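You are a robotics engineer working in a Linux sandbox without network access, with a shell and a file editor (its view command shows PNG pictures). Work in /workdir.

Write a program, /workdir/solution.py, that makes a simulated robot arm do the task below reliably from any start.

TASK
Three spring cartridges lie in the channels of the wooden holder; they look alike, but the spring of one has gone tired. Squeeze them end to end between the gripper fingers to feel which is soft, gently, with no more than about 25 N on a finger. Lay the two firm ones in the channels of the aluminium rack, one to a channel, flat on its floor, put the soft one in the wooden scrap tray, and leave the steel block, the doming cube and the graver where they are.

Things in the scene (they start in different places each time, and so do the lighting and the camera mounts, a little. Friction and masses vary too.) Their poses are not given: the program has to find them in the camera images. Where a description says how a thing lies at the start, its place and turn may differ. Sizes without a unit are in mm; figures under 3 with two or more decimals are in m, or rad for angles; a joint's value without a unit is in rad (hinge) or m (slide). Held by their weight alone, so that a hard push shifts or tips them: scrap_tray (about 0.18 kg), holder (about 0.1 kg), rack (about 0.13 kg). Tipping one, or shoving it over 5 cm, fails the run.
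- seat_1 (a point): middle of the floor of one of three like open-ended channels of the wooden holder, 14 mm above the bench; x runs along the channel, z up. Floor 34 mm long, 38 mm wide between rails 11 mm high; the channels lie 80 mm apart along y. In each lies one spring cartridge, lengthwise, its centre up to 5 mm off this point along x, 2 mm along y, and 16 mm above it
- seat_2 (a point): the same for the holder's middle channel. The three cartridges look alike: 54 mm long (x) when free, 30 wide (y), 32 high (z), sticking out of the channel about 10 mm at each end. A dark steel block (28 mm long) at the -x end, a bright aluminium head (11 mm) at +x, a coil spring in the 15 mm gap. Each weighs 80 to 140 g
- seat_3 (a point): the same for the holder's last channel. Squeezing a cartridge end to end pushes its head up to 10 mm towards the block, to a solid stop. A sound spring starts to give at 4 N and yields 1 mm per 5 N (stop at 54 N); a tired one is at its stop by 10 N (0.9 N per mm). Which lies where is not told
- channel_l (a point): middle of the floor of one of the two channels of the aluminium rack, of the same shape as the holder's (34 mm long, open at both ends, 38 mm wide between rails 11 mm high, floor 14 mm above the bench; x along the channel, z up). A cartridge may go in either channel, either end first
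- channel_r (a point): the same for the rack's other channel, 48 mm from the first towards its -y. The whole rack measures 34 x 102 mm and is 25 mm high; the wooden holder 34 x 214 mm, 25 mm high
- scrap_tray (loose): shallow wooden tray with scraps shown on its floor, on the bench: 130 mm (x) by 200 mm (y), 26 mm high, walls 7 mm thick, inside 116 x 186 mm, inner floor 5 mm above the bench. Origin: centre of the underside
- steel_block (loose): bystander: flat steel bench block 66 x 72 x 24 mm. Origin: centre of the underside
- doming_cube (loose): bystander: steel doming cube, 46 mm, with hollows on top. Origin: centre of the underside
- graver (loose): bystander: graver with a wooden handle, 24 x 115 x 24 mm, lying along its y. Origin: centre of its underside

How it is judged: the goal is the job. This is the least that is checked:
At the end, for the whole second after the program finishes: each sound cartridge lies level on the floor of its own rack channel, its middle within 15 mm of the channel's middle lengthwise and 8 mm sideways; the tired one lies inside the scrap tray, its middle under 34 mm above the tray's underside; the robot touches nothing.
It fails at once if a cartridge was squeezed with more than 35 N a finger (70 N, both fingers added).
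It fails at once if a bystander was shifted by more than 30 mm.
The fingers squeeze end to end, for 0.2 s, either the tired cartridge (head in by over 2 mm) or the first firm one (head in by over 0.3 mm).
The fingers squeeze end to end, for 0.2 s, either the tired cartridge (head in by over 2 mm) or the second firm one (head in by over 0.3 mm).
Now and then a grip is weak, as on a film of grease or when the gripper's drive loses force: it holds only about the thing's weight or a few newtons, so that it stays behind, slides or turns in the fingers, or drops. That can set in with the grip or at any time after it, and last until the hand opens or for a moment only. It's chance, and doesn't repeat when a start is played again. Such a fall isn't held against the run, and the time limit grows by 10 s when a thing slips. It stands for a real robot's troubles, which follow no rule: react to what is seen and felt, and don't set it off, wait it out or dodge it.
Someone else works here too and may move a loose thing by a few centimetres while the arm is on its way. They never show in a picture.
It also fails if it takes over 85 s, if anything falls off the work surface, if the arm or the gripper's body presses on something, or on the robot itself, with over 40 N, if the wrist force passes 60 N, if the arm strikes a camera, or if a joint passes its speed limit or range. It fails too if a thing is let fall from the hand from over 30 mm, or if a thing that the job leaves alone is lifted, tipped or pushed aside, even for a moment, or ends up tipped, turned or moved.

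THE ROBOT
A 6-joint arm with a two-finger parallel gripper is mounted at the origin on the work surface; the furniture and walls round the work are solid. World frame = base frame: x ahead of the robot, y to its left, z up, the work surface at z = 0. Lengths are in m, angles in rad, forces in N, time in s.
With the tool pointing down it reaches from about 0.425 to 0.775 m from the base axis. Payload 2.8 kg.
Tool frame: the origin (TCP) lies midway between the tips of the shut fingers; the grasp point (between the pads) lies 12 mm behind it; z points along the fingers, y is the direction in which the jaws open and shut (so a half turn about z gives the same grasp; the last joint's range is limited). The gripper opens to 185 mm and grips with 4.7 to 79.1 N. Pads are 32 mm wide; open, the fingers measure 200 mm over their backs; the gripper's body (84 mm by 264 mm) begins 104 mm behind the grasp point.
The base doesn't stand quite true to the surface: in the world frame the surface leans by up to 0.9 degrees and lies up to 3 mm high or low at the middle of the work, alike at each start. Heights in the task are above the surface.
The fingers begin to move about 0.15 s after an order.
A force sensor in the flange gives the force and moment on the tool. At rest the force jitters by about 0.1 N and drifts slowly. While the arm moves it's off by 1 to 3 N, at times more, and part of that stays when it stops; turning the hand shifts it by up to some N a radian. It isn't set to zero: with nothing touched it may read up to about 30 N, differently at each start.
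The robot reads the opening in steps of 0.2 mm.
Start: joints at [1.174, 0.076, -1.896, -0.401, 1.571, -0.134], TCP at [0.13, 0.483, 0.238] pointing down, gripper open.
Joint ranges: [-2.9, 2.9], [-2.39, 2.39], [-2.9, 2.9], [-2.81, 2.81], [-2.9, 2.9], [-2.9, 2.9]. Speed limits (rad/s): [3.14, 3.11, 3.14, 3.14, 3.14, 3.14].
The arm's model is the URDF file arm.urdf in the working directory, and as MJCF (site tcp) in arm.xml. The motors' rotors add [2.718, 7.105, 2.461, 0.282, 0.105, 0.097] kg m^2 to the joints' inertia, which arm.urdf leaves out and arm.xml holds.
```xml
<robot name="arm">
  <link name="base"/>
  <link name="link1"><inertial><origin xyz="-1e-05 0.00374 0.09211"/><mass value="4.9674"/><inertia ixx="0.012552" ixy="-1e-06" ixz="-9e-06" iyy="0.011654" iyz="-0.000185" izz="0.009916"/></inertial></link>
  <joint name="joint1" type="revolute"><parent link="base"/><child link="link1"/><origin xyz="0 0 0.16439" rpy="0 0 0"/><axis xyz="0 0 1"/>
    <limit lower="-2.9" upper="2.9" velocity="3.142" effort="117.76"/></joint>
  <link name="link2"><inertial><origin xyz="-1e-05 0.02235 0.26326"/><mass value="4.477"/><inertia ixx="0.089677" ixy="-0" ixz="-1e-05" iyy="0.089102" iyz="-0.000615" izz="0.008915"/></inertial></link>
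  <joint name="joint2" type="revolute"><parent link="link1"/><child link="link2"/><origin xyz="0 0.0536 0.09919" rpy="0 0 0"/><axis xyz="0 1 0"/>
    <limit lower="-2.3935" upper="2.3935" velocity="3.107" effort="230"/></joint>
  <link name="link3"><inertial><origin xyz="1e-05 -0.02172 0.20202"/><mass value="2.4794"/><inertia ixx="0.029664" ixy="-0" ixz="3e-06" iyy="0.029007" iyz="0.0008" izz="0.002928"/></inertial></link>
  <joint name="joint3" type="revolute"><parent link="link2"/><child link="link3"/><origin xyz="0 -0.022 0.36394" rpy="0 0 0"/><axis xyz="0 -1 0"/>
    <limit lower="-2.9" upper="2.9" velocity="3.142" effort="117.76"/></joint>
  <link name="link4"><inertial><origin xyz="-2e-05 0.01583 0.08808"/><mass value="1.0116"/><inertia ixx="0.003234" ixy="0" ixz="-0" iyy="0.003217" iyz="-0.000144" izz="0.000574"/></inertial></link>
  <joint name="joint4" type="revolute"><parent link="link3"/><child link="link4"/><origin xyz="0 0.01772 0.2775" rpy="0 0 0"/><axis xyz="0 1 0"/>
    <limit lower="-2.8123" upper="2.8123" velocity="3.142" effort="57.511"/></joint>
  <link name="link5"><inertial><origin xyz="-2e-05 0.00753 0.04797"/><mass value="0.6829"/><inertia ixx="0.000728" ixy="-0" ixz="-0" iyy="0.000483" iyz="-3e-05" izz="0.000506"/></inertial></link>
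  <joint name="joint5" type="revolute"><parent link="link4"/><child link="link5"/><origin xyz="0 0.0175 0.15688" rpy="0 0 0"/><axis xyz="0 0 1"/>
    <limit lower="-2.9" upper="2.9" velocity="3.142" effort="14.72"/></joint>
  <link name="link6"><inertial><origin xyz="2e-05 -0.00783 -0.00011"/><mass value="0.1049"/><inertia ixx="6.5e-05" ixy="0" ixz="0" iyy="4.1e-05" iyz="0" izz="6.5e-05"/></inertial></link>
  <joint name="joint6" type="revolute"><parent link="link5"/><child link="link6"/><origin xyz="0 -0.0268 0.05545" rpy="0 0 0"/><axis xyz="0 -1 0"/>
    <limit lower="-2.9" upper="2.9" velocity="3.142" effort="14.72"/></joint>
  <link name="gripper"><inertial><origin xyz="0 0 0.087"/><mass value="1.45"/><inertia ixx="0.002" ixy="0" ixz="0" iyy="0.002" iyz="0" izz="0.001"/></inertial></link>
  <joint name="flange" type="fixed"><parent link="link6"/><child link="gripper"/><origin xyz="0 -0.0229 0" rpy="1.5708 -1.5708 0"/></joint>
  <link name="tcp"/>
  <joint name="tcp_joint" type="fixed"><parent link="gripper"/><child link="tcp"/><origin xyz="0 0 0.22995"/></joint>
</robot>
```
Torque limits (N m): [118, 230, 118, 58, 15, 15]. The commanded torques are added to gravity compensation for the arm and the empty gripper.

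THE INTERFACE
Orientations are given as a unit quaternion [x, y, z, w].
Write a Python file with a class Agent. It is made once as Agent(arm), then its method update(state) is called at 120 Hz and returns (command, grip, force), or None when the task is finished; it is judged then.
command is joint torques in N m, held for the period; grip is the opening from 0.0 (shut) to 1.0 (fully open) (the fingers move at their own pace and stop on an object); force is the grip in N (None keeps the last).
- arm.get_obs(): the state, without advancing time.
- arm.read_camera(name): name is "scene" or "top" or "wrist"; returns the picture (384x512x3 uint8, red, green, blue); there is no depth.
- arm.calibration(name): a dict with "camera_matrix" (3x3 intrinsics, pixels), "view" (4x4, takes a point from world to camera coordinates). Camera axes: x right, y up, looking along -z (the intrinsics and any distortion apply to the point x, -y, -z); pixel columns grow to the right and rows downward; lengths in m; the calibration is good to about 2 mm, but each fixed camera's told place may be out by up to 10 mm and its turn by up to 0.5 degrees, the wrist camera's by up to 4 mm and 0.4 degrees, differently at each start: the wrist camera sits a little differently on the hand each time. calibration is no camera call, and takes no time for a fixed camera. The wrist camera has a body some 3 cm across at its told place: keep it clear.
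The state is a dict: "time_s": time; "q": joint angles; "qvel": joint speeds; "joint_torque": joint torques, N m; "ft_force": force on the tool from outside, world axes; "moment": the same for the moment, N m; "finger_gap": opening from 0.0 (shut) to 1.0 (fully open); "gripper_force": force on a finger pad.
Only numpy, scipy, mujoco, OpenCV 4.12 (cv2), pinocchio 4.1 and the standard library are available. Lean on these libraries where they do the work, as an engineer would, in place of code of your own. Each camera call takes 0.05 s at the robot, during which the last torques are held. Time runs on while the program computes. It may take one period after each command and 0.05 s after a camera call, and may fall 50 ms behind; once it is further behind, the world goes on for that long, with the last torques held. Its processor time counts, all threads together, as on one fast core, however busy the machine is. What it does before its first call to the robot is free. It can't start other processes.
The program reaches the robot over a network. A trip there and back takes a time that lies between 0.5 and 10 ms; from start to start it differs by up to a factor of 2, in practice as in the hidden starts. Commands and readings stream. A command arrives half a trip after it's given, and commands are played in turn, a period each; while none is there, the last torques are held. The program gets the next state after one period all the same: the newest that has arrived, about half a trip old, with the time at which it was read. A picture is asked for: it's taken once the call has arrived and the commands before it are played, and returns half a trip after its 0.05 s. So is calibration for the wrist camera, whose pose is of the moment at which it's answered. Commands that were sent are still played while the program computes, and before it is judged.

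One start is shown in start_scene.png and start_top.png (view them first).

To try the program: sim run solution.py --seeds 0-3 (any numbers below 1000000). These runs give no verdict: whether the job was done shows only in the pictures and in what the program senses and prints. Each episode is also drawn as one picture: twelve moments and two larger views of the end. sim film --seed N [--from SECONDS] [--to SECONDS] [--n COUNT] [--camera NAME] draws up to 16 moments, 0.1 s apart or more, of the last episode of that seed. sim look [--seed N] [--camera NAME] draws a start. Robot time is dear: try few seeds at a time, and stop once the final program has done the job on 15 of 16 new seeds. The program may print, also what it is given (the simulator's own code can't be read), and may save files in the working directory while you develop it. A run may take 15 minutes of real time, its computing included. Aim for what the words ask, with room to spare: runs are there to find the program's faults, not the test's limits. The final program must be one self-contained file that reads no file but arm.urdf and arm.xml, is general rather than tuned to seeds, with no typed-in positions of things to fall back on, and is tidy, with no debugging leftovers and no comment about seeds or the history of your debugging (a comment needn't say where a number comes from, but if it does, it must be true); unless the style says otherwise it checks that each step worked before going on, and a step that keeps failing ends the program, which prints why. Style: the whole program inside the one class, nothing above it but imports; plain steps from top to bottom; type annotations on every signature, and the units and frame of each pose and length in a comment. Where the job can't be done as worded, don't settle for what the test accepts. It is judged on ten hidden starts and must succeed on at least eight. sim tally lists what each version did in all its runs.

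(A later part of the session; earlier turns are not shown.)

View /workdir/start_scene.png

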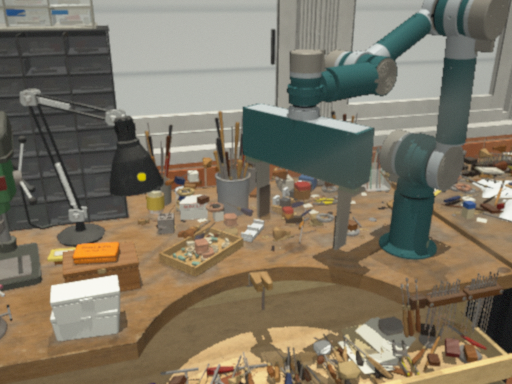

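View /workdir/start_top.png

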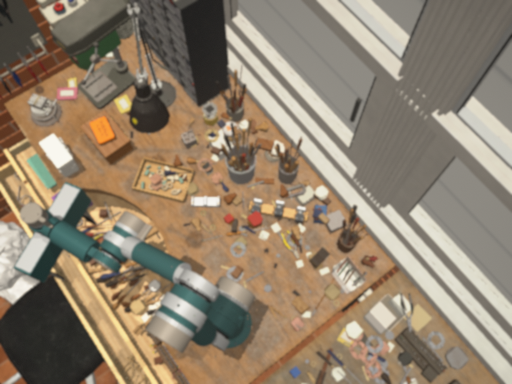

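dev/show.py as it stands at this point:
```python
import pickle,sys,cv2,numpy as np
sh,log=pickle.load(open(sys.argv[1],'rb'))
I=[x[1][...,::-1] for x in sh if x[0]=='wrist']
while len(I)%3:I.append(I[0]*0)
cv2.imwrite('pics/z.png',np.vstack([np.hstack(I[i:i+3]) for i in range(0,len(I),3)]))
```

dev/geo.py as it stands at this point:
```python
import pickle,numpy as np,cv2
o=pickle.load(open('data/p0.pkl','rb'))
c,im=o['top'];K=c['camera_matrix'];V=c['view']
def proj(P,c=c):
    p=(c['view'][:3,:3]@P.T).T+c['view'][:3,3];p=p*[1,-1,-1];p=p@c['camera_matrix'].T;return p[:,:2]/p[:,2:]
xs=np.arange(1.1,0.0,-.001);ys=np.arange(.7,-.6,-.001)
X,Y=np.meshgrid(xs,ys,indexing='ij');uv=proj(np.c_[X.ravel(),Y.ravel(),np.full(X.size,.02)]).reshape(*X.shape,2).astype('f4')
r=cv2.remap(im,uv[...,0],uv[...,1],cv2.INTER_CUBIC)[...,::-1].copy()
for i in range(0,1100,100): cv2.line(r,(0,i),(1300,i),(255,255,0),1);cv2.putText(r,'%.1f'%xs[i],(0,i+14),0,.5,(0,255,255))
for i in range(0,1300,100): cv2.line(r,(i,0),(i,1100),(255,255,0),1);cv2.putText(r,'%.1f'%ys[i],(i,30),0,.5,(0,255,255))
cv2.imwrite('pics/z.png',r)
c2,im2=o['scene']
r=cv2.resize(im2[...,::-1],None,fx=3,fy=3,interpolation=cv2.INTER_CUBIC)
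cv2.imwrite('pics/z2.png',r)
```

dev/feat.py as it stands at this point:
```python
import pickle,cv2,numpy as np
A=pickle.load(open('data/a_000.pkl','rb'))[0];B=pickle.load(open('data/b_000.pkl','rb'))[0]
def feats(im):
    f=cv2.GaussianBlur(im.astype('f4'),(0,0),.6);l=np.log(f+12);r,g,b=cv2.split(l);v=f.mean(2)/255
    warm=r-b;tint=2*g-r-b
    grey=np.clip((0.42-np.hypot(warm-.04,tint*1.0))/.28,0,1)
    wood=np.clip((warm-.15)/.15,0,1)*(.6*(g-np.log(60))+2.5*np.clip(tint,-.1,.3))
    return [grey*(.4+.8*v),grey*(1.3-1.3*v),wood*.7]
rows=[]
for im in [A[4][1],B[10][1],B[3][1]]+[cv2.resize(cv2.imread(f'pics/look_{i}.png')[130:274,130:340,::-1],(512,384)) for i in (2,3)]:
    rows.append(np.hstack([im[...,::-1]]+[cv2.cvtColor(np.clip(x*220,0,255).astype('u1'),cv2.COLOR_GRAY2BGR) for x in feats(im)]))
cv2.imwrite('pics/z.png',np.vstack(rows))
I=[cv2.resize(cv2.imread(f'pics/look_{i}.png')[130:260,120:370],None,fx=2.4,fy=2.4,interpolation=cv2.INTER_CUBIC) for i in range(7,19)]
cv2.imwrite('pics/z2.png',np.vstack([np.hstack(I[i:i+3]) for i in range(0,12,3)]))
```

```bash
cd /workdir; cat > solution.py <<'E'
import itertools
from types import SimpleNamespace
from typing import Any, Generator, Optional, Sequence

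import cv2
import mujoco
import numpy as np
from scipy.optimize import minimize
from scipy.spatial.transform import Rotation


class Agent:
    """Squeezes three spring cartridges, racks the firm ones and scraps the tired one.

    Lengths are in m, angles in rad, forces in N and times in s throughout.
    A "pose" is a 4x4 matrix from a thing's frame to the world frame, unless a comment says
    otherwise. The frame of a cartridge is at its centre, x towards its head; the frames of
    holder, rack and tray are at the centre of their undersides, with the task's axes.
    A "hand" is [x, y, z, yaw, tilt]: the TCP in the world frame, the heading of the tool's
    x axis about world z, and the turn about the jaw axis away from pointing straight down.
    The steps of the job are generators: each yield lets one control period pass.
    """

    class Failure(Exception):
        """The job cannot go on."""

    class Retry(Exception):
        """This try at a cartridge went wrong: it has to be found and gripped afresh."""

    PERIOD = 1 / 120  # s
    TRIES = 5  # per cartridge

    # Arm and gripper.
    BANDWIDTH = np.array([24.0, 24.0, 24.0, 30.0, 30.0, 30.0])  # rad/s, joint servos
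    DRY_FRICTION = np.array([4.2, 8.3, 5.3, 2.3, 0.15, 0.6])  # N m
    VISCOUS_FRICTION = np.array([3.5, 7.0, 5.3, 1.3, 0.3, 0.3])  # N m s/rad
    WRIST_TURN = 2.7  # rad, the part of the last joint's range that is used
    FULL_GAP = 0.185  # m, between the pads
    OPEN_GAP = 0.074  # m, between the pads: 10 mm clear of each end of a cartridge
    LIGHT_GRIP, TEST_GRIP = 8.0, 19.0  # N on a finger
    TOUCH_FORCE, BUMP_FORCE = 5.0, 14.0  # N at the wrist that end a slow and a fast move
    TIP_DEPTH = 0.007  # m, the fingertips go this far below a cartridge's centre

    # Things, in their own frames.
    FREE_LENGTH, TRAVEL, HALF_HEIGHT = 0.054, 0.010, 0.016  # m, cartridge
    CHANNEL_FLOOR, RAIL_TOP, TRAY_FLOOR = 0.014, 0.025, 0.005  # m above the underside
    SEATS = (-0.08, 0.0, 0.08)  # m along the holder's y
    CHANNELS = (-0.024, 0.024)  # m along the rack's y
    BRIGHT, DARK, WOOD, RUBBER = range(4)  # materials told apart in a picture

    # The bench and its fixed furniture, world frame.
    BENCH_Z = -0.002  # m
    WORK_CENTRE, WORK_HALF_SIZE = (0.5, 0.0), (0.2, 0.45)  # m, (x, y) of the area searched
    CLEAR_Z = 0.130  # m, TCP height that clears the brush pots
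    CARRY_Z = 0.070  # m, TCP height that takes a held cartridge over the others
    LANE_X, LANE_END_Y = 0.42, 0.09  # m, the way between the red jar and the brush pots
    USUAL_YAW = -np.pi / 2  # rad, hand heading that keeps the camera away from the lamp
    TRAY_YAW = -2.05  # rad, hand heading that keeps the gripper's body away from it too

    def __init__(self, arm: Any) -> None:
        self.model = mujoco.MjModel.from_xml_path("arm.xml")
        self.model.opt.gravity[:] = 0  # the robot adds gravity compensation itself
        self.data = mujoco.MjData(self.model)
        self.arm = arm
        self.state = arm.get_obs()

        self.q = np.array(self.state["q"], float)  # rad, joint reference
        self.q_speed, self.q_accel, self.q_error_sum = np.zeros((3, 6))
        tool = self.tool_pose(self.q)
        self.hand = np.r_[tool[:3, 3], self.heading(tool), 0.0]  # hand reference
        self.gap_order, self.grip_order = self.FULL_GAP, self.LIGHT_GRIP  # m, N
        self.holding = False

        self.camera_shift = np.zeros(3)  # m, tool frame: true less told wrist camera place
        self.poses: dict[str, np.ndarray] = {}  # of holder, rack and tray
        # The cartridges that lie in each of them: y of the place in m -> pose in its frame.
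        self.contents: dict[str, dict[float, np.ndarray]] = {
            "holder": {y: self.pose(0, y, self.CHANNEL_FLOOR + self.HALF_HEIGHT) for y in self.SEATS},
            "rack": {},
            "tray": {},
        }
        self.steps = self.job()

    def update(self, state: dict) -> Optional[tuple[np.ndarray, float, float]]:
        self.state = state
        try:
            next(self.steps)
        except StopIteration:
            return None
        except self.Failure as reason:
            print(f"Stopped: {reason}")
            return None
        return self.servo_torque(), self.gap_order / self.FULL_GAP, self.grip_order

    # ------------------------------------------------------------------ the job

    def job(self) -> Generator[None, None, None]:
        yield from self.calibrate_wrist_camera()
        yield from self.survey_bench()
        self.gap_order = self.OPEN_GAP
        yield from self.inspect("rack")

        # The cartridge nearest the rack goes first, so none is carried over another.
        def distance_to_rack(seat: float) -> float:
            place = self.poses["holder"] @ self.contents["holder"][seat]
            return np.linalg.norm(place[:2, 3] - self.poses["rack"][:2, 3])

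        for seat in sorted(self.SEATS, key=distance_to_rack):
            yield from self.sort_cartridge(seat)
        print("Done: two firm cartridges in the rack, the tired one in the tray.")

    def sort_cartridge(self, seat: float) -> Generator[None, None, None]:
        """Tests the cartridge at `seat` (m, holder y) and puts it where it belongs."""
        cartridge = yield from self.find_in_holder(seat)
        del self.contents["holder"][seat]
        goal = None
        for _ in range(self.TRIES):
            try:
                yield from self.reach_around(cartridge)
                goal = "tray" if (yield from self.squeeze_is_soft()) else "rack"
                if len(self.contents[goal]) == (1 if goal == "tray" else 2):
                    raise self.Failure(f"one cartridge too many feels right for the {goal}")
                yield from self.carry_to(goal)
                expected = yield from self.lay_down(goal)
                cartridge = yield from self.check_laid(expected)
            except self.Retry as reason:
                print(f"Trying again: {reason}")
                cartridge = yield from self.find_again(cartridge)
            if goal is not None and self.register(cartridge, goal):
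                return
        raise self.Failure(f"a cartridge was not in its place after {self.TRIES} tries")

    def calibrate_wrist_camera(self) -> Generator[None, None, None]:
        """Finds how the wrist camera really sits from where it sees the open pads."""
        view = yield from self.look("wrist", mask_hand=False)
        half = self.gap() / 2  # m
        pads = np.array([  # boxes in the tool frame
            [-0.016, half, -0.056, 0.016, half + 0.002, 0.0, self.RUBBER],
            [-0.016, -half - 0.002, -0.056, 0.016, -half, 0.0, self.RUBBER],
        ])
        seen, score = self.refine(view, pads, view.tool, [0.006, 0.006, 0.006, 0, 0, 0], (6, 3, 1.2))
        if score < 0.3:
            raise self.Failure("the wrist camera does not show the finger pads")
        self.camera_shift = -(np.linalg.inv(view.tool) @ seen)[:3, 3]

    def survey_bench(self) -> Generator[None, None, None]:
        """Finds holder, rack and tray roughly in the overhead picture."""
        view = yield from self.look("top")
        centre = self.pose(*self.WORK_CENTRE, self.BENCH_Z)
        for name in ("holder", "rack", "tray"):
            turns = np.arange(0, 2 * np.pi if name == "holder" else np.pi, np.pi / 24)
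            boxes = self.shape(name)
            guesses = self.search(view, boxes, centre, self.WORK_HALF_SIZE, turns, 0.005)
            fits = [self.refine(view, boxes, guess, [0.01, 0.01, 0, 0, 0, 0.15], (1.2,)) for guess in guesses]
            self.poses[name], score = max(fits, key=lambda fit: fit[1])
            if score < 0.15:
                raise self.Failure(f"the {name} is not in the overhead picture")

    def inspect(self, name: str) -> Generator[None, None, SimpleNamespace]:
        """Takes the empty hand to where its camera is over a thing, and locates that."""
        yield from self.travel(self.viewpoint(self.poses[name], self.CLEAR_Z))
        view = yield from self.look("wrist")
        self.locate(view, name)
        return view

    def find_in_holder(self, seat: float) -> Generator[None, None, np.ndarray]:
        """Brings the hand over the cartridge at `seat` (m, holder y); returns its pose."""
        view = yield from self.inspect("holder")
        for _ in range(self.TRIES):
            nominal = self.poses["holder"] @ self.pose(0, seat, self.CHANNEL_FLOOR + self.HALF_HEIGHT)
            seen, score = self.refine(view, self.cartridge_shape(), nominal, [0.007, 0.003, 0, 0, 0, 0.05], (4, 2, 1.2))
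            cartridge = seen if score > 0.3 else nominal  # clutter can hide it
            self.contents["holder"][seat] = np.linalg.inv(self.poses["holder"]) @ cartridge
            yield from self.travel(self.hand_over(cartridge, self.CARRY_Z))
            view = yield from self.look("wrist")
            if not self.has_moved(view, "holder"):
                return cartridge
            view = yield from self.inspect("holder")
        raise self.Failure("the holder does not stay in one place")

    def reach_around(self, cartridge: np.ndarray) -> Generator[None, None, None]:
        """Lowers the open fingers on both ends of the cartridge at that pose."""
        centre_z = cartridge[2, 3]  # m, world
        yield from self.travel(self.hand_over(cartridge, centre_z + self.HALF_HEIGHT + 0.008))
        touched = yield from self.lower(centre_z - self.TIP_DEPTH, 0.035)
        if touched:
            if self.hand[2] > centre_z + 0.004:
                raise self.Retry("a finger met something above the cartridge")
            yield from self.move([self.hand + [0, 0, 0.0015, 0, 0]])

    def squeeze_is_soft(self) -> Generator[None, None, bool]:
        """Closes lightly, then presses, and tells by the length left whether it is tired."""
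        self.grip_order = self.LIGHT_GRIP
        while self.gap_order > self.FREE_LENGTH - 2 * self.TRAVEL:
            self.gap_order -= 0.06 * self.PERIOD
            yield
        self.gap_order = 0.0
        yield from self.wait_for_fingers()
        self.grip_order = self.TEST_GRIP
        yield from self.wait_for_fingers()
        readings = []
        for _ in range(30):
            readings.append((self.gap(), self.state["gripper_force"]))
            yield
        length, force = np.median(readings, axis=0)  # m, N
        if not self.has_cartridge():
            raise self.Retry("the fingers did not close on the ends of a cartridge")
        if force < 0.7 * self.TEST_GRIP:
            raise self.Retry(f"the grip reached only {force:.1f} N")
        self.holding = True
        # At the test force a sound spring gives 3 mm and a tired one all its 10 mm.
        soft = self.FREE_LENGTH - length > 0.65 * self.TRAVEL
        print(f"Squeezed to {1000 * length:.1f} mm by {force:.1f} N: {'tired' if soft else 'firm'}")
        return soft

    def carry_to(self, goal: str) -> Generator[None, None, None]:
        """Carries the cartridge low along the lane to where the camera sees its goal."""
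        x, y, z, yaw, _ = self.hand
        height = self.CARRY_Z
        beside_rack = self.viewpoint(self.poses["rack"], height) - [0.055, 0, 0, 0, 0]
        path = [np.array([x, y, height, yaw, 0])]
        if y < self.LANE_END_Y:
            path.append(np.array([self.LANE_X, y, height, self.USUAL_YAW, 0]))
            path.append(np.array([self.LANE_X, self.LANE_END_Y, height, self.USUAL_YAW, 0]))
        if goal == "rack" or y < self.LANE_END_Y:
            path.append(beside_rack)
        if goal == "tray":
            path.append(np.r_[self.tray_place()[:2, 3], height, self.TRAY_YAW, 0])
        yield from self.move(path)

    def lay_down(self, goal: str) -> Generator[None, None, np.ndarray]:
        """Lowers the cartridge until it rests on its goal's floor, lets go, returns its pose."""
        for attempt in range(self.TRIES):
            view = yield from self.look("wrist")
            self.locate(view, goal)
            in_hand = self.pose_in_hand(view)
            place = self.tray_place() if goal == "tray" else self.rack_place()
            hand = self.hand_for(place, in_hand)
            yield from self.move([np.r_[hand[:2], self.CARRY_Z, hand[3:]]])
            view = yield from self.look("wrist")
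            if not self.has_moved(view, goal):
                above_walls = self.RAIL_TOP + self.BENCH_Z + self.HALF_HEIGHT - place[2, 3] + 0.005  # m
                yield from self.move([hand + [0, 0, above_walls, 0, 0]])
                touched = yield from self.lower(hand[2] - 0.008, 0.02)
                if touched and self.hand[2] < hand[2] + 0.006:
                    yield from self.release()
                    return self.hand_pose(np.r_[hand[:2], hand[2], hand[3:]]) @ in_hand
                print(f"The cartridge did not meet the {goal}'s floor where it should")
            yield from self.move([np.r_[self.hand[:2], self.CARRY_Z, self.hand[3:]]])
            yield from self.carry_to(goal)
        raise self.Failure(f"a cartridge would not go down into the {goal}")

    def release(self) -> Generator[None, None, None]:
        self.holding = False
        self.gap_order = self.OPEN_GAP
        for _ in range(240):
            yield
            if self.gap() > self.OPEN_GAP - 0.003:
                return
        raise self.Failure("the fingers do not open")

    def check_laid(self, expected: np.ndarray) -> Generator[None, None, np.ndarray]:
        """Lifts the hand off and returns the pose in which the cartridge was left."""
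        yield from self.move([np.r_[self.hand[:2], self.CARRY_Z + 0.02, self.hand[3], 0]])
        view = yield from self.look("wrist")
        seen, score = self.refine(view, self.cartridge_shape(), expected, [0.015, 0.012, 0, 0, 0, 0.2], (5, 2.5, 1.2))
        return seen if score > 0.35 else expected  # if clutter hides it, the touch has to do

    def find_again(self, last: np.ndarray) -> Generator[None, None, np.ndarray]:
        raise self.Failure("lost")
        yield

    def register(self, cartridge: np.ndarray, goal: str) -> bool:
        """Notes the cartridge at that pose as put away, if it lies as it should in its goal."""
        local = np.linalg.inv(self.poses[goal]) @ cartridge
        x, y, z = local[:3, 3]  # m, goal's frame
        if goal == "tray":
            place, fits = 0.0, abs(x) < 0.04 and abs(y) < 0.075 and z < 0.028
        else:
            place = min(self.CHANNELS, key=lambda channel: abs(channel - y))
            fits = (
                place not in self.contents[goal]
                and abs(x) < 0.008
                and abs(y - place) < 0.0055
                and abs(z - self.CHANNEL_FLOOR - self.HALF_HEIGHT) < 0.005
                and abs(local[0, 0]) > np.cos(0.15)
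            )
        if fits:
            self.contents[goal][place] = local
        return fits

    # ------------------------------------------------------------------ places and grasps

    def rack_place(self) -> np.ndarray:
        """Pose for a cartridge in a free channel of the rack."""
        free = [y for y in self.CHANNELS if y not in self.contents["rack"]]
        places = [self.poses["rack"] @ self.pose(0, y, self.CHANNEL_FLOOR + self.HALF_HEIGHT) for y in free]
        return max(places, key=lambda place: place[1, 3])

    def tray_place(self) -> np.ndarray:
        """Pose for a cartridge in the half of the tray that is further from the lamp."""
        halves = [self.poses["tray"] @ self.pose(0, y, self.TRAY_FLOOR + self.HALF_HEIGHT) for y in (-0.04, 0.04)]
        return self.pose(*min(halves, key=lambda half: half[1, 3])[:3, 3], self.TRAY_YAW + np.pi / 2)

    def hand_over(self, thing: np.ndarray, z: float) -> np.ndarray:
        """Hand at height z (m, world) over a pose, its jaws along that pose's x."""
        x, y = thing[:2, 3]
        yaws = self.heading(thing) + np.pi / 2 + np.pi * np.arange(-2, 2)
        usable = yaws[np.abs(np.arctan2(y, x) - yaws) < self.WRIST_TURN]
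        return np.array([x, y, z, usable[np.argmin(np.abs(usable - self.USUAL_YAW))], 0.0])

    def viewpoint(self, thing: np.ndarray, z: float) -> np.ndarray:
        """Hand at height z (m, world) that shows a pose just clear of the fingers."""
        hand = self.hand_over(thing, z)
        hand[:2] -= 0.06 * np.array([np.cos(hand[3]), np.sin(hand[3])])
        return hand

    def hand_for(self, place: np.ndarray, in_hand: np.ndarray) -> np.ndarray:
        """Hand that holds a cartridge (`in_hand`: its pose in the tool frame) level at `place`."""
        hand = self.hand_over(place, place[2, 3])
        hand[4] = np.arctan2(in_hand[0, 2], -in_hand[2, 2])
        hand[:3] -= self.hand_pose(hand)[:3, :3] @ in_hand[:3, 3]
        return hand

    # ------------------------------------------------------------------ shapes
    # A shape is an array of boxes, one to a row: lowest corner, highest corner (m, in the
    # thing's own frame), material.

    def cartridge_shape(self, length: float = FREE_LENGTH) -> np.ndarray:
        """A cartridge squeezed to `length` (m)."""
        end = length / 2
        return np.array([
            [-end, -0.015, -0.016, -end + 0.028, 0.015, 0.016, self.DARK],
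            [-end + 0.028, -0.009, -0.009, end - 0.011, 0.009, 0.009, self.BRIGHT],
            [end - 0.011, -0.015, -0.016, end, 0.015, 0.016, self.BRIGHT],
        ])

    def shape(self, name: str) -> np.ndarray:
        """The holder, the rack or the tray, with the cartridges in its channels."""
        if name == "tray":
            return np.array([[-0.065, -0.1, 0, 0.065, 0.1, 0.026, self.WOOD]])
        channels, material = (self.SEATS, self.WOOD) if name == "holder" else (self.CHANNELS, self.BRIGHT)
        end = channels[-1] + 0.027
        sides = [-end, *(y + side for y in channels for side in (-0.019, 0.019)), end]
        boxes = [[-0.017, -end, 0, 0.017, end, self.CHANNEL_FLOOR, material]]
        for low, high in zip(sides[::2], sides[1::2]):
            boxes.append([-0.017, low, self.CHANNEL_FLOOR, 0.017, high, self.RAIL_TOP, material])
        for local in self.contents[name].values():
            for box in self.cartridge_shape():
                corners = box[:6].reshape(2, 3) * [np.sign(local[0, 0]), 1, 1] + local[:3, 3]
                boxes.append([*corners.min(axis=0), *corners.max(axis=0), box[6]])
        return np.array(boxes)

    # ------------------------------------------------------------------ vision

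    def look(self, camera: str, mask_hand: bool = True) -> Generator[None, None, SimpleNamespace]:
        """Lets the arm settle, takes a picture and rates each pixel for each material."""
        yield from self.wait(0.15)
        picture = self.arm.read_camera(camera)
        calibration = self.arm.calibration(camera)
        tool = self.tool_pose(self.state["q"])
        # The camera's pose, with x right, y down and z ahead.
        eye = np.linalg.inv(calibration["view"]) @ np.diag([1.0, -1.0, -1.0, 1.0])
        if camera == "wrist":
            eye[:3, 3] += tool[:3, :3] @ self.camera_shift
        view = SimpleNamespace(
            eye=eye,
            tool=tool,
            focal=calibration["camera_matrix"][0][0],  # pixels
            projection=np.asarray(calibration["camera_matrix"]) @ np.linalg.inv(eye)[:3],
            materials=self.rate_materials(picture),
            hidden=np.zeros(picture.shape[:2], np.uint8),
            blurred={},
        )
        if camera == "wrist" and mask_hand:
            self.mask_fingers(view)
        return view

    def rate_materials(self, picture: np.ndarray) -> np.ndarray:
        """One channel per material; a step of about 1 in it marks a clear edge.

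        Colour ratios carry most of the weight, because shadows hardly change them.
        """
        rgb = cv2.GaussianBlur(picture.astype(np.float32), (0, 0), 0.6)
        red, green, blue = cv2.split(np.log(rgb + 12))
        light = rgb.mean(axis=2) / 255
        warmth, tint = red - blue, 2 * green - red - blue
        grey = np.clip((0.42 - np.hypot(warmth - 0.04, tint)) / 0.28, 0, 1)
        brown = np.clip((warmth - 0.15) / 0.15, 0, 1)
        return cv2.merge([
            grey * (0.8 + 1.6 * light),
            grey * (2.6 - 2.6 * light),
            brown * (2.0 * (green - 4.1) + 8.0 * np.clip(tint, -0.1, 0.3)),
            2.0 * np.clip((0.25 - light) / 0.2, 0, 1),
        ])

    def mask_fingers(self, view: SimpleNamespace) -> None:
        """Marks the pixels of a wrist picture that show the gripper itself."""
        half = self.gap() / 2  # m
        parts = [list(itertools.product((-0.045, 0.045), (-0.13, 0.13), (-0.110,)))]  # m, tool frame
        for side in (-1, 1):
            parts.append([
                (x, side * (half + y), z)
                for x in (-0.017, 0.017)
                for y, z in ((0, 0.001), (0.009, 0.001), (0, -0.11), (0.03, -0.11))
            ])
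        for corners in parts:
            pixels = self.project(view, view.tool, np.array(corners))
            cv2.fillConvexPoly(view.hidden, cv2.convexHull(pixels.round().astype(np.int32)), 1)

    def project(self, view: SimpleNamespace, pose: np.ndarray, points: np.ndarray) -> np.ndarray:
        """Pixels (column, row) of points given in m in the frame at `pose`."""
        matrix = view.projection @ pose
        scaled = points @ matrix[:, :3].T + matrix[:, 3]
        return (scaled[..., :2] / scaled[..., 2:]).astype(np.float32)

    def sample(self, view: SimpleNamespace, pixels: np.ndarray, blur: float) -> np.ndarray:
        """The material channels, blurred by `blur` pixels, at a grid of pixels; NaN if unseen."""
        if blur not in view.blurred:
            view.blurred[blur] = cv2.GaussianBlur(view.materials, (0, 0), 0.7 * blur)
            view.blurred[blur][view.hidden > 0] = np.nan
        return cv2.remap(view.blurred[blur], pixels, None, cv2.INTER_LINEAR, borderValue=(np.nan,) * 4)

    def outline(
        self, view: SimpleNamespace, boxes: np.ndarray, pose: np.ndarray, spacing: float, width: float
    ) -> tuple[np.ndarray, np.ndarray]:
        """Point pairs that straddle the shape's visible outline, and the material of each.

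        The pairs (m, shape's frame; inner points, then outer) lie `spacing` m apart along the
        outline and `width` pixels to either side of it.
        """
        eye = (np.linalg.inv(pose) @ view.eye)[:3, 3]
        points, normals, owners = [], [], []
        for index, box in enumerate(boxes):
            corners = box[:6].reshape(2, 3)
            facing = np.array([eye < corners[0], eye > corners[1]])
            for along, i, j in itertools.product(range(3), (0, 1), (0, 1)):
                a, b = (along + 1) % 3, (along + 2) % 3
                if facing[i, a] == facing[j, b]:
                    continue
                low, high = corners[:, along]
                count = max(1, round((high - low) / spacing))
                edge = np.empty((count, 3))
                edge[:, along] = low + (high - low) * (np.arange(count) + 0.5) / count
                edge[:, a], edge[:, b] = corners[i, a], corners[j, b]
                normal = np.zeros(3)
                normal[a], normal[b] = eye[b] - corners[j, b], corners[i, a] - eye[a]
                normal *= np.sign(normal[a] * (2 * i - 1) + normal[b] * (2 * j - 1)) / np.linalg.norm(normal)
                points += list(edge)
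                normals += [normal] * count
                owners += [index] * count
        points, normals, materials = np.array(points), np.array(normals), boxes[owners, 6].astype(int)

        # An edge shows if a ray just outside it meets nothing nearer, nor more of its material.
        rays = (points + 0.0005 * normals - eye)[:, None, None] + 1e-12
        crossings = (boxes[:, :6].reshape(-1, 2, 3) - eye) / rays
        enter, leave = crossings.min(axis=2).max(axis=2), crossings.max(axis=2).min(axis=2)
        depth = np.where(enter < leave, enter, np.inf)
        nearest = depth.min(axis=1)
        shows = np.isinf(nearest) | ((nearest > 0.995) & (boxes[depth.argmin(axis=1), 6] != materials))

        step = normals * np.linalg.norm(points - eye, axis=1, keepdims=True) * width / view.focal
        return np.array([points - step, points + step])[:, shows], materials[shows]

    @staticmethod
    def edge_support(inner: np.ndarray, outer: np.ndarray) -> np.ndarray:
        """From 0 to 1: how well the material steps down from inner to outer points."""
        return np.tanh(np.fmax(inner - outer, 0))

    def search(
        self,
        view: SimpleNamespace,
        boxes: np.ndarray,
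        centre: np.ndarray,
        half_size: Sequence[float],
        turns: np.ndarray,
        step: float,
    ) -> list[np.ndarray]:
        """The likeliest few poses of a shape on a level grid round the pose `centre`.

        The grid reaches `half_size` (m, world x and y) each way in steps of `step` m, and each
        of `turns` (rad, about the shape's z) is tried at every node.
        """
        eye, z = view.eye[:3, 3], centre[2, 3] + boxes[:, 5].max()  # m, world
        width = max(1.2, round(step * view.focal / np.linalg.norm(eye - centre[:3, 3])))  # pixels
        nodes = np.round(np.array(half_size) / step).astype(int)
        margin = int(1.5 * np.abs(boxes[:, :6]).max() / step) + 12
        xs, ys = (centre[k, 3] + step * np.arange(-nodes[k] - margin, nodes[k] + margin + 1) for k in (0, 1))
        plane = np.stack(np.meshgrid(xs, ys, [z], indexing="ij"), axis=-1)[:, :, 0]
        flat = self.sample(view, self.project(view, np.eye(4), plane), width).transpose(2, 0, 1).copy()
        shifted = np.lib.stride_tricks.sliding_window_view(flat, 2 * nodes + 1, axis=(1, 2))

        scores = []
        for turn in turns:
            pose = centre @ self.pose(0, 0, 0, turn)
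            pairs, materials = self.outline(view, boxes, pose, 1.5 * step, width)
            rays = pairs @ pose[:3, :3].T + pose[:3, 3] - eye
            on_plane = eye[:2] + rays[..., :2] * (z - eye[2]) / rays[..., 2:]
            cells = np.round((on_plane - centre[:2, 3]) / step).astype(int) + margin
            inner, outer = (shifted[materials, cell[:, 0], cell[:, 1]] for cell in cells.clip(0, 2 * margin))
            scores.append(self.edge_support(inner, outer).mean(axis=0))

        scores, poses = np.array(scores), []
        for _ in range(4):
            k, i, j = np.unravel_index(scores.argmax(), scores.shape)
            poses.append(self.pose(step * (i - nodes[0]), step * (j - nodes[1]), 0) @ centre @ self.pose(0, 0, 0, turns[k]))
            scores[:, max(i - 2, 0):i + 3, max(j - 2, 0):j + 3] = -1
        return poses

    def refine(
        self,
        view: SimpleNamespace,
        boxes: np.ndarray,
        pose: np.ndarray,
        limits: Sequence[float],
        widths: Sequence[float],
    ) -> tuple[np.ndarray, float]:
        """Fits a shape's outline to the picture; returns its pose and a score from 0 to 1.

        `limits` bound the shift (m) along and the turn (rad) about the shape's x, y and z.
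        `widths` (pixels) are the scales at which edges are sought, from coarse to fine.
        """
        limits = np.array(limits)
        free = limits > 0

        def moved(shares: np.ndarray) -> np.ndarray:
            change, offset = np.zeros(6), np.eye(4)
            change[free] = shares * limits[free]
            offset[:3, :3], offset[:3, 3] = cv2.Rodrigues(change[3:])[0], change[:3]
            return pose @ offset

        def misfit(shares: np.ndarray) -> float:
            values = self.sample(view, self.project(view, moved(shares), pairs), width)
            return -float(self.edge_support(*values[:, np.arange(len(materials)), materials]).mean())

        shares = np.zeros(free.sum())
        for width in widths:
            pairs, materials = self.outline(view, boxes, moved(shares), 0.002, width)
            if free.any():
                strides = np.diag(np.where(shares > 0, -0.3, 0.3) * width / widths[0])
                options = {"initial_simplex": np.vstack([shares, shares + strides]), "xatol": 0.015, "fatol": 1e-3}
                shares = minimize(misfit, shares, method="Nelder-Mead", bounds=[(-1, 1)] * len(shares), options=options).x
        return moved(shares), -misfit(shares)

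    def best_fits(self, view: SimpleNamespace, name: str) -> tuple[tuple[np.ndarray, float], tuple[np.ndarray, float]]:
        """(Pose, score) of a thing right by its known pose, and the best within some cm of it."""
        boxes, known = self.shape(name), self.poses[name]
        limits = [0.005, 0.005, 0, 0, 0, 0.05]
        guesses = self.search(view, boxes, known, (0.06, 0.06), np.linspace(-0.4, 0.4, 17), 0.0025)
        fits = [self.refine(view, boxes, guess, limits, (2.5, 1.2)) for guess in [known, *guesses]]
        return fits[0], max(fits, key=lambda fit: fit[1])

    def locate(self, view: SimpleNamespace, name: str) -> None:
        """Updates the pose of the holder, the rack or the tray from a wrist picture."""
        near, best = self.best_fits(view, name)
        pose, score = best if best[1] > 1.1 * near[1] else near
        if score < 0.1:
            raise self.Failure(f"the wrist camera does not find the {name}")
        self.poses[name] = pose

    def has_moved(self, view: SimpleNamespace, name: str) -> bool:
        """Whether a close and partial view plainly shows a thing away from its known pose."""
        near, best = self.best_fits(view, name)
        moved = best[1] > 1.4 * near[1] + 0.05
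        if moved:
            print(f"The {name} has been moved")
            self.poses[name] = best[0]
        return moved

    def pose_in_hand(self, view: SimpleNamespace) -> np.ndarray:
        """Pose of the held cartridge in the tool frame, as the wrist picture shows it."""
        boxes, fits = self.cartridge_shape(self.gap()), []
        for turn in (-np.pi / 2, np.pi / 2):
            gripped = view.tool @ np.diag([1.0, -1.0, -1.0, 1.0]) @ self.pose(0, 0, self.TIP_DEPTH, turn)
            fits.append(self.refine(view, boxes, gripped, [0, 0.007, 0, 0, 0, 0], (4, 2, 1.2)))
        return np.linalg.inv(view.tool) @ max(fits, key=lambda fit: fit[1])[0]

    # ------------------------------------------------------------------ motion

    def travel(self, target: np.ndarray) -> Generator[None, None, None]:
        """Takes the empty hand to `target`, over the pots unless that is close by."""
        distance = np.linalg.norm(target[:2] - self.hand[:2])  # m
        if distance < 0.012 and abs(target[3] - self.hand[3]) < 0.2:
            height = max(self.hand[2], target[2])
        else:
            height = max(self.hand[2], self.CLEAR_Z)
        yield from self.move([np.r_[self.hand[:2], height, self.hand[3:]], np.r_[target[:2], height, target[3:]], target])

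    def move(self, path: Sequence[np.ndarray]) -> Generator[None, None, None]:
        """Moves through a list of hands in minimum-jerk legs that overlap to round the corners."""
        start, legs = self.hand, np.diff([self.hand, *path], axis=0)
        legs = legs[np.abs(legs).max(axis=1) > 1e-4]
        if len(legs) == 0:
            return
        length, turn = np.linalg.norm(legs[:, :3], axis=1), np.abs(legs[:, 3:]).max(axis=1)
        durations = np.maximum(0.15 + (2.2 if self.holding else 1.9) * np.sqrt(length), 0.2 + 0.9 * turn)
        begins = np.r_[0, np.cumsum(durations[:-1] - 0.35 * np.minimum(durations[:-1], durations[1:]))]
        at_rest, clock, pace = self.wrist_force(), 0.0, 1.0
        while clock < begins[-1] + durations[-1] and pace > 0:
            if self.holding and not self.has_cartridge():
                pace -= self.PERIOD / 0.2  # brake along the path
            clock += pace * self.PERIOD
            share = np.clip((clock - begins) / durations, 0, 1)
            self.follow(start + (10 * share**3 - 15 * share**4 + 6 * share**5) @ legs)
            yield
            if np.linalg.norm(self.wrist_force() - at_rest) > self.BUMP_FORCE:
                self.halt()
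                raise self.Failure("the hand bumped into something")
        self.q_speed, self.q_accel = np.zeros((2, 6))
        self.check_hold()

    def lower(self, z: float, speed: float) -> Generator[None, None, bool]:
        """Lowers the TCP at `speed` (m/s) to z (m, world); True if a touch stopped it first."""
        yield from self.wait(0.1)
        at_rest, touched, pace = self.wrist_force(), False, 0.0
        while self.hand[2] > z and not touched:
            pace = min(1.0, pace + self.PERIOD / 0.1)
            self.follow(self.hand - [0, 0, pace * speed * self.PERIOD, 0, 0])
            yield
            touched = at_rest[2] - self.wrist_force()[2] > self.TOUCH_FORCE
        if touched:
            self.halt()
        self.q_speed, self.q_accel = np.zeros((2, 6))
        self.check_hold()
        return touched

    def halt(self) -> None:
        """Stops pushing: the reference is put where the arm is."""
        self.hand = np.r_[self.tool_pose(self.state["q"])[:3, 3], self.hand[3:]]
        self.follow(self.hand)
        self.q_speed, self.q_accel, self.q_error_sum = np.zeros((3, 6))

    def wait(self, duration: float) -> Generator[None, None, None]:
        for _ in range(round(duration / self.PERIOD)):
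            yield

    def wait_for_fingers(self) -> Generator[None, None, None]:
        """Waits until the opening has been steady for longer than the gripper's delay."""
        gaps = []
        while len(gaps) < 30 or (np.ptp(gaps[-30:]) > 0.0005 and len(gaps) < 240):
            gaps.append(self.gap())
            yield

    def gap(self) -> float:
        """Opening between the pads, m."""
        return self.state["finger_gap"] * self.FULL_GAP

    def has_cartridge(self) -> bool:
        """Whether the opening is one that a cartridge held end to end can have."""
        return self.FREE_LENGTH - self.TRAVEL - 0.003 < self.gap() < self.FREE_LENGTH + 0.003

    def check_hold(self) -> None:
        if self.holding and not self.has_cartridge():
            raise self.Retry("the cartridge slipped out of the fingers")

    def wrist_force(self) -> np.ndarray:
        """Force reading in the tool frame (N), where the sensor's offset stays much the same."""
        return self.hand_pose(self.hand)[:3, :3].T @ self.state["ft_force"]

    # ------------------------------------------------------------------ kinematics and control

    @staticmethod
    def pose(x: float, y: float, z: float, yaw: float = 0.0) -> np.ndarray:
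        """Level pose at x, y, z (m), turned by `yaw` (rad) about z."""
        cos, sin = np.cos(yaw), np.sin(yaw)
        return np.array([[cos, -sin, 0, x], [sin, cos, 0, y], [0, 0, 1, z], [0, 0, 0, 1.0]])

    @staticmethod
    def heading(pose: np.ndarray) -> float:
        """Direction of a pose's x axis about world z, rad."""
        return np.arctan2(pose[1, 0], pose[0, 0])

    def hand_pose(self, hand: np.ndarray) -> np.ndarray:
        """Pose of the tool for a hand."""
        pose = self.pose(*hand[:4])
        pose[:3, :3] = pose[:3, :3] @ Rotation.from_euler("XY", [np.pi, hand[4]]).as_matrix()
        return pose

    def tool_pose(self, q: np.ndarray) -> np.ndarray:
        """Pose of the tool at joint angles q (rad)."""
        self.data.qpos[:] = q
        mujoco.mj_kinematics(self.model, self.data)
        pose, site = np.eye(4), self.data.site("tcp")
        pose[:3, :3], pose[:3, 3] = site.xmat.reshape(3, 3), site.xpos
        return pose

    def follow(self, hand: np.ndarray) -> None:
        """Makes `hand` the reference for the next period, by Newton steps on the joints."""
        target, q, jacobian = self.hand_pose(hand), self.q.copy(), np.zeros((6, 6))
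        for _ in range(2):
            tool = self.tool_pose(q)
            turn = Rotation.from_matrix(target[:3, :3] @ tool[:3, :3].T).as_rotvec()
            mujoco.mj_comPos(self.model, self.data)
            mujoco.mj_jacSite(self.model, self.data, jacobian[:3], jacobian[3:], self.model.site("tcp").id)
            q += np.linalg.solve(jacobian, np.r_[target[:3, 3] - tool[:3, 3], turn])
        if np.any(np.abs(q) > self.model.jnt_range[:, 1] - 0.05):
            raise self.Failure("a joint would leave its range")
        speed = (q - self.q) / self.PERIOD
        self.q_accel = np.clip((speed - self.q_speed) / self.PERIOD, -15, 15)
        self.hand, self.q, self.q_speed = hand, q, speed

    def servo_torque(self) -> np.ndarray:
        """Computed torque (N m) with integral action and friction feedforward."""
        error = self.q - self.state["q"]
        self.q_error_sum = np.clip(self.q_error_sum + error * self.PERIOD, -0.001, 0.001)
        self.data.qpos[:], self.data.qvel[:] = self.state["q"], self.q_speed
        self.data.qacc[:] = (
            self.q_accel
            + self.BANDWIDTH**2 * (error + 5 * self.q_error_sum)
            + 1.5 * self.BANDWIDTH * (self.q_speed - self.state["qvel"])
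        )
        mujoco.mj_inverse(self.model, self.data)
        friction = self.DRY_FRICTION * np.tanh(self.q_speed / 0.01) + self.VISCOUS_FRICTION * self.q_speed
        return self.data.qfrc_inverse + friction
E
cat > dev/off.py <<'E'
import sys,pickle,cv2,numpy as np,time
sys.path.insert(0,'.');from solution import Agent
np.set_printoptions(precision=4,suppress=True,linewidth=170)
Q0=np.array([1.174,0.0767,-1.8964,-0.4005,1.5708,-0.134])
class Arm:
    def get_obs(s):return dict(q=Q0,finger_gap=1.)
    def read_camera(s,n):return s.im
    def calibration(s,n):return s.c
def run(g):
    try:
        while 1:next(g)
    except StopIteration as e:return e.value
def mk():return Agent(Arm())
def load(a,shot,gap=None):
    a.arm.im,a.arm.c=shot[1],shot[2];T=shot[3];a.tool_pose=lambda q:T;a.state['finger_gap']=gap if gap is not None else shot[5]
def draw(a,v,im,items,k=2):
    o=cv2.resize(im[...,::-1],None,fx=k,fy=k,interpolation=cv2.INTER_CUBIC)
    cs,_=cv2.findContours(cv2.resize(v.hidden,None,fx=k,fy=k),0,1);cv2.drawContours(o,cs,-1,(255,0,255))
    for b,p in items:
        pr,m=a.outline(v,b,p,.002 if k<=2 or True else .006,0)
        for u in a.project(v,p,pr)[0]:cv2.circle(o,tuple((((u+.5)*k-.5)*16).astype(int).tolist()),12,(0,255,0),-1,cv2.LINE_AA,4)
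    return o
def s(a,p):return '(%.4f %.4f %.4f %.3f)'%(*p[:3,3],a.heading(p))
def tile(I,n,f='pics/z.png'):
    I=list(I)
    while len(I)%n:I.append(I[0]*0)
    cv2.imwrite(f,np.vstack([np.hstack(I[i:i+n]) for i in range(0,len(I),n)]))
E
cat > dev/t_top.py <<'E'
from off import *
c=pickle.load(open('data/p0.pkl','rb'))['top'][0];I=[]
for i in [1,2,3,4]+list(range(7,19)):
    a=mk();im=cv2.imread(f'pics/look_{i}.png')[...,::-1].copy();a.arm.im,a.arm.c=im,c
    o=a.refine;sc=[]
    def r(*x):
        y=o(*x);sc.append(y);return y
    a.refine=r;t=time.time();run(a.survey_bench())
    out=[]
    for k,n in enumerate(a.poses):
        F=sc[4*k:4*k+4];out.append(s(a,a.poses[n])+' %.2f/%.2f'%(max(f[1] for f in F),max([f[1] for f in F if np.linalg.norm(f[0][:2,3]-a.poses[n][:2,3])>.04]+[0])))
    print(i,'%.2f'%(time.time()-t),*out)
    v=run(a.look('top'));I.append(draw(a,v,im,[(a.shape(n),p) for n,p in a.poses.items()])[260:520,240:740])
tile(I,4)
E
OMP_NUM_THREADS=1 python dev/t_top.py
```

View /workdir/pics/z.png

```text
1 0.71 (0.4316 -0.1203 -0.0020 -0.242) 0.62/0.44 (0.4561 0.1476 -0.0020 0.092) 0.72/0.51 (0.4809 0.3113 -0.0020 2.995) 0.53/0.46
2 0.68 (0.5084 -0.1152 -0.0020 0.031) 0.48/0.30 (0.5083 0.1903 -0.0020 3.029) 0.60/0.50 (0.5101 0.3896 -0.0020 0.170) 0.52/0.43
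3 0.67 (0.4865 -0.1251 -0.0020 -0.123) 0.61/0.37 (0.5058 0.1503 -0.0020 3.009) 0.76/0.56 (0.5186 0.3300 -0.0020 3.045) 0.49/0.48
4 0.68 (0.4565 -0.1400 -0.0020 -0.045) 0.58/0.43 (0.4549 0.1549 -0.0020 3.038) 0.78/0.48 (0.5232 0.3592 -0.0020 0.015) 0.49/0.46
7 0.68 (0.4512 -0.1193 -0.0020 0.003) 0.60/0.37 (0.4441 0.1555 -0.0020 3.082) 0.84/0.54 (0.4536 0.3397 -0.0020 -0.070) 0.57/0.51
8 0.68 (0.4441 -0.1486 -0.0020 -0.093) 0.61/0.42 (0.4440 0.1034 -0.0020 0.020) 0.61/0.57 (0.3154 -0.4194 -0.0020 2.379) 0.52/0.47
9 0.66 (0.4690 -0.1344 -0.0020 0.071) 0.55/0.40 (0.5092 0.1603 -0.0020 -0.027) 0.73/0.47 (0.5163 0.3408 -0.0020 -0.073) 0.53/0.45
10 0.64 (0.4874 -0.0955 -0.0020 -0.035) 0.55/0.36 (0.4687 0.1936 -0.0020 0.199) 0.69/0.54 (0.4709 0.3959 -0.0020 -0.013) 0.59/0.54
11 0.65 (0.4274 -0.1271 -0.0020 -0.035) 0.66/0.45 (0.4524 0.1511 -0.0020 0.012) 0.85/0.60 (0.3292 -0.4263 -0.0020 2.337) 0.52/0.51
12 0.70 (0.4505 -0.1170 -0.0020 -0.197) 0.63/0.49 (0.5024 0.1699 -0.0020 0.011) 0.66/0.51 (0.5428 0.3291 -0.0020 0.060) 0.54/0.50
13 0.72 (0.4665 -0.0869 -0.0020 -0.023) 0.59/0.42 (0.4717 0.1586 -0.0020 0.174) 0.77/0.56 (0.3350 -0.4092 -0.0020 2.393) 0.42/0.42
14 0.72 (0.4178 -0.1444 -0.0020 -0.024) 0.59/0.43 (0.4087 0.1395 -0.0020 3.023) 0.81/0.51 (0.4613 0.3470 -0.0020 2.995) 0.56/0.46
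15 0.76 (0.4504 -0.1110 -0.0020 -0.024) 0.62/0.40 (0.4555 0.1443 -0.0020 2.945) 0.71/0.55 (0.5045 0.3692 -0.0020 3.018) 0.51/0.48
16 0.71 (0.4883 -0.1132 -0.0020 -0.090) 0.60/0.38 (0.4981 0.1483 -0.0020 -0.019) 0.75/0.51 (0.5158 0.3600 -0.0020 3.017) 0.55/0.47
17 0.68 (0.4436 -0.1361 -0.0020 -0.174) 0.60/0.41 (0.4320 0.1284 -0.0020 0.096) 0.65/0.48 (0.4509 0.2919 -0.0020 0.068) 0.51/0.47
18 0.76 (0.4613 -0.1146 -0.0020 0.065) 0.56/0.41 (0.4866 0.1344 -0.0020 3.098) 0.81/0.55 (0.3028 -0.4291 -0.0020 2.321) 0.53/0.52
```

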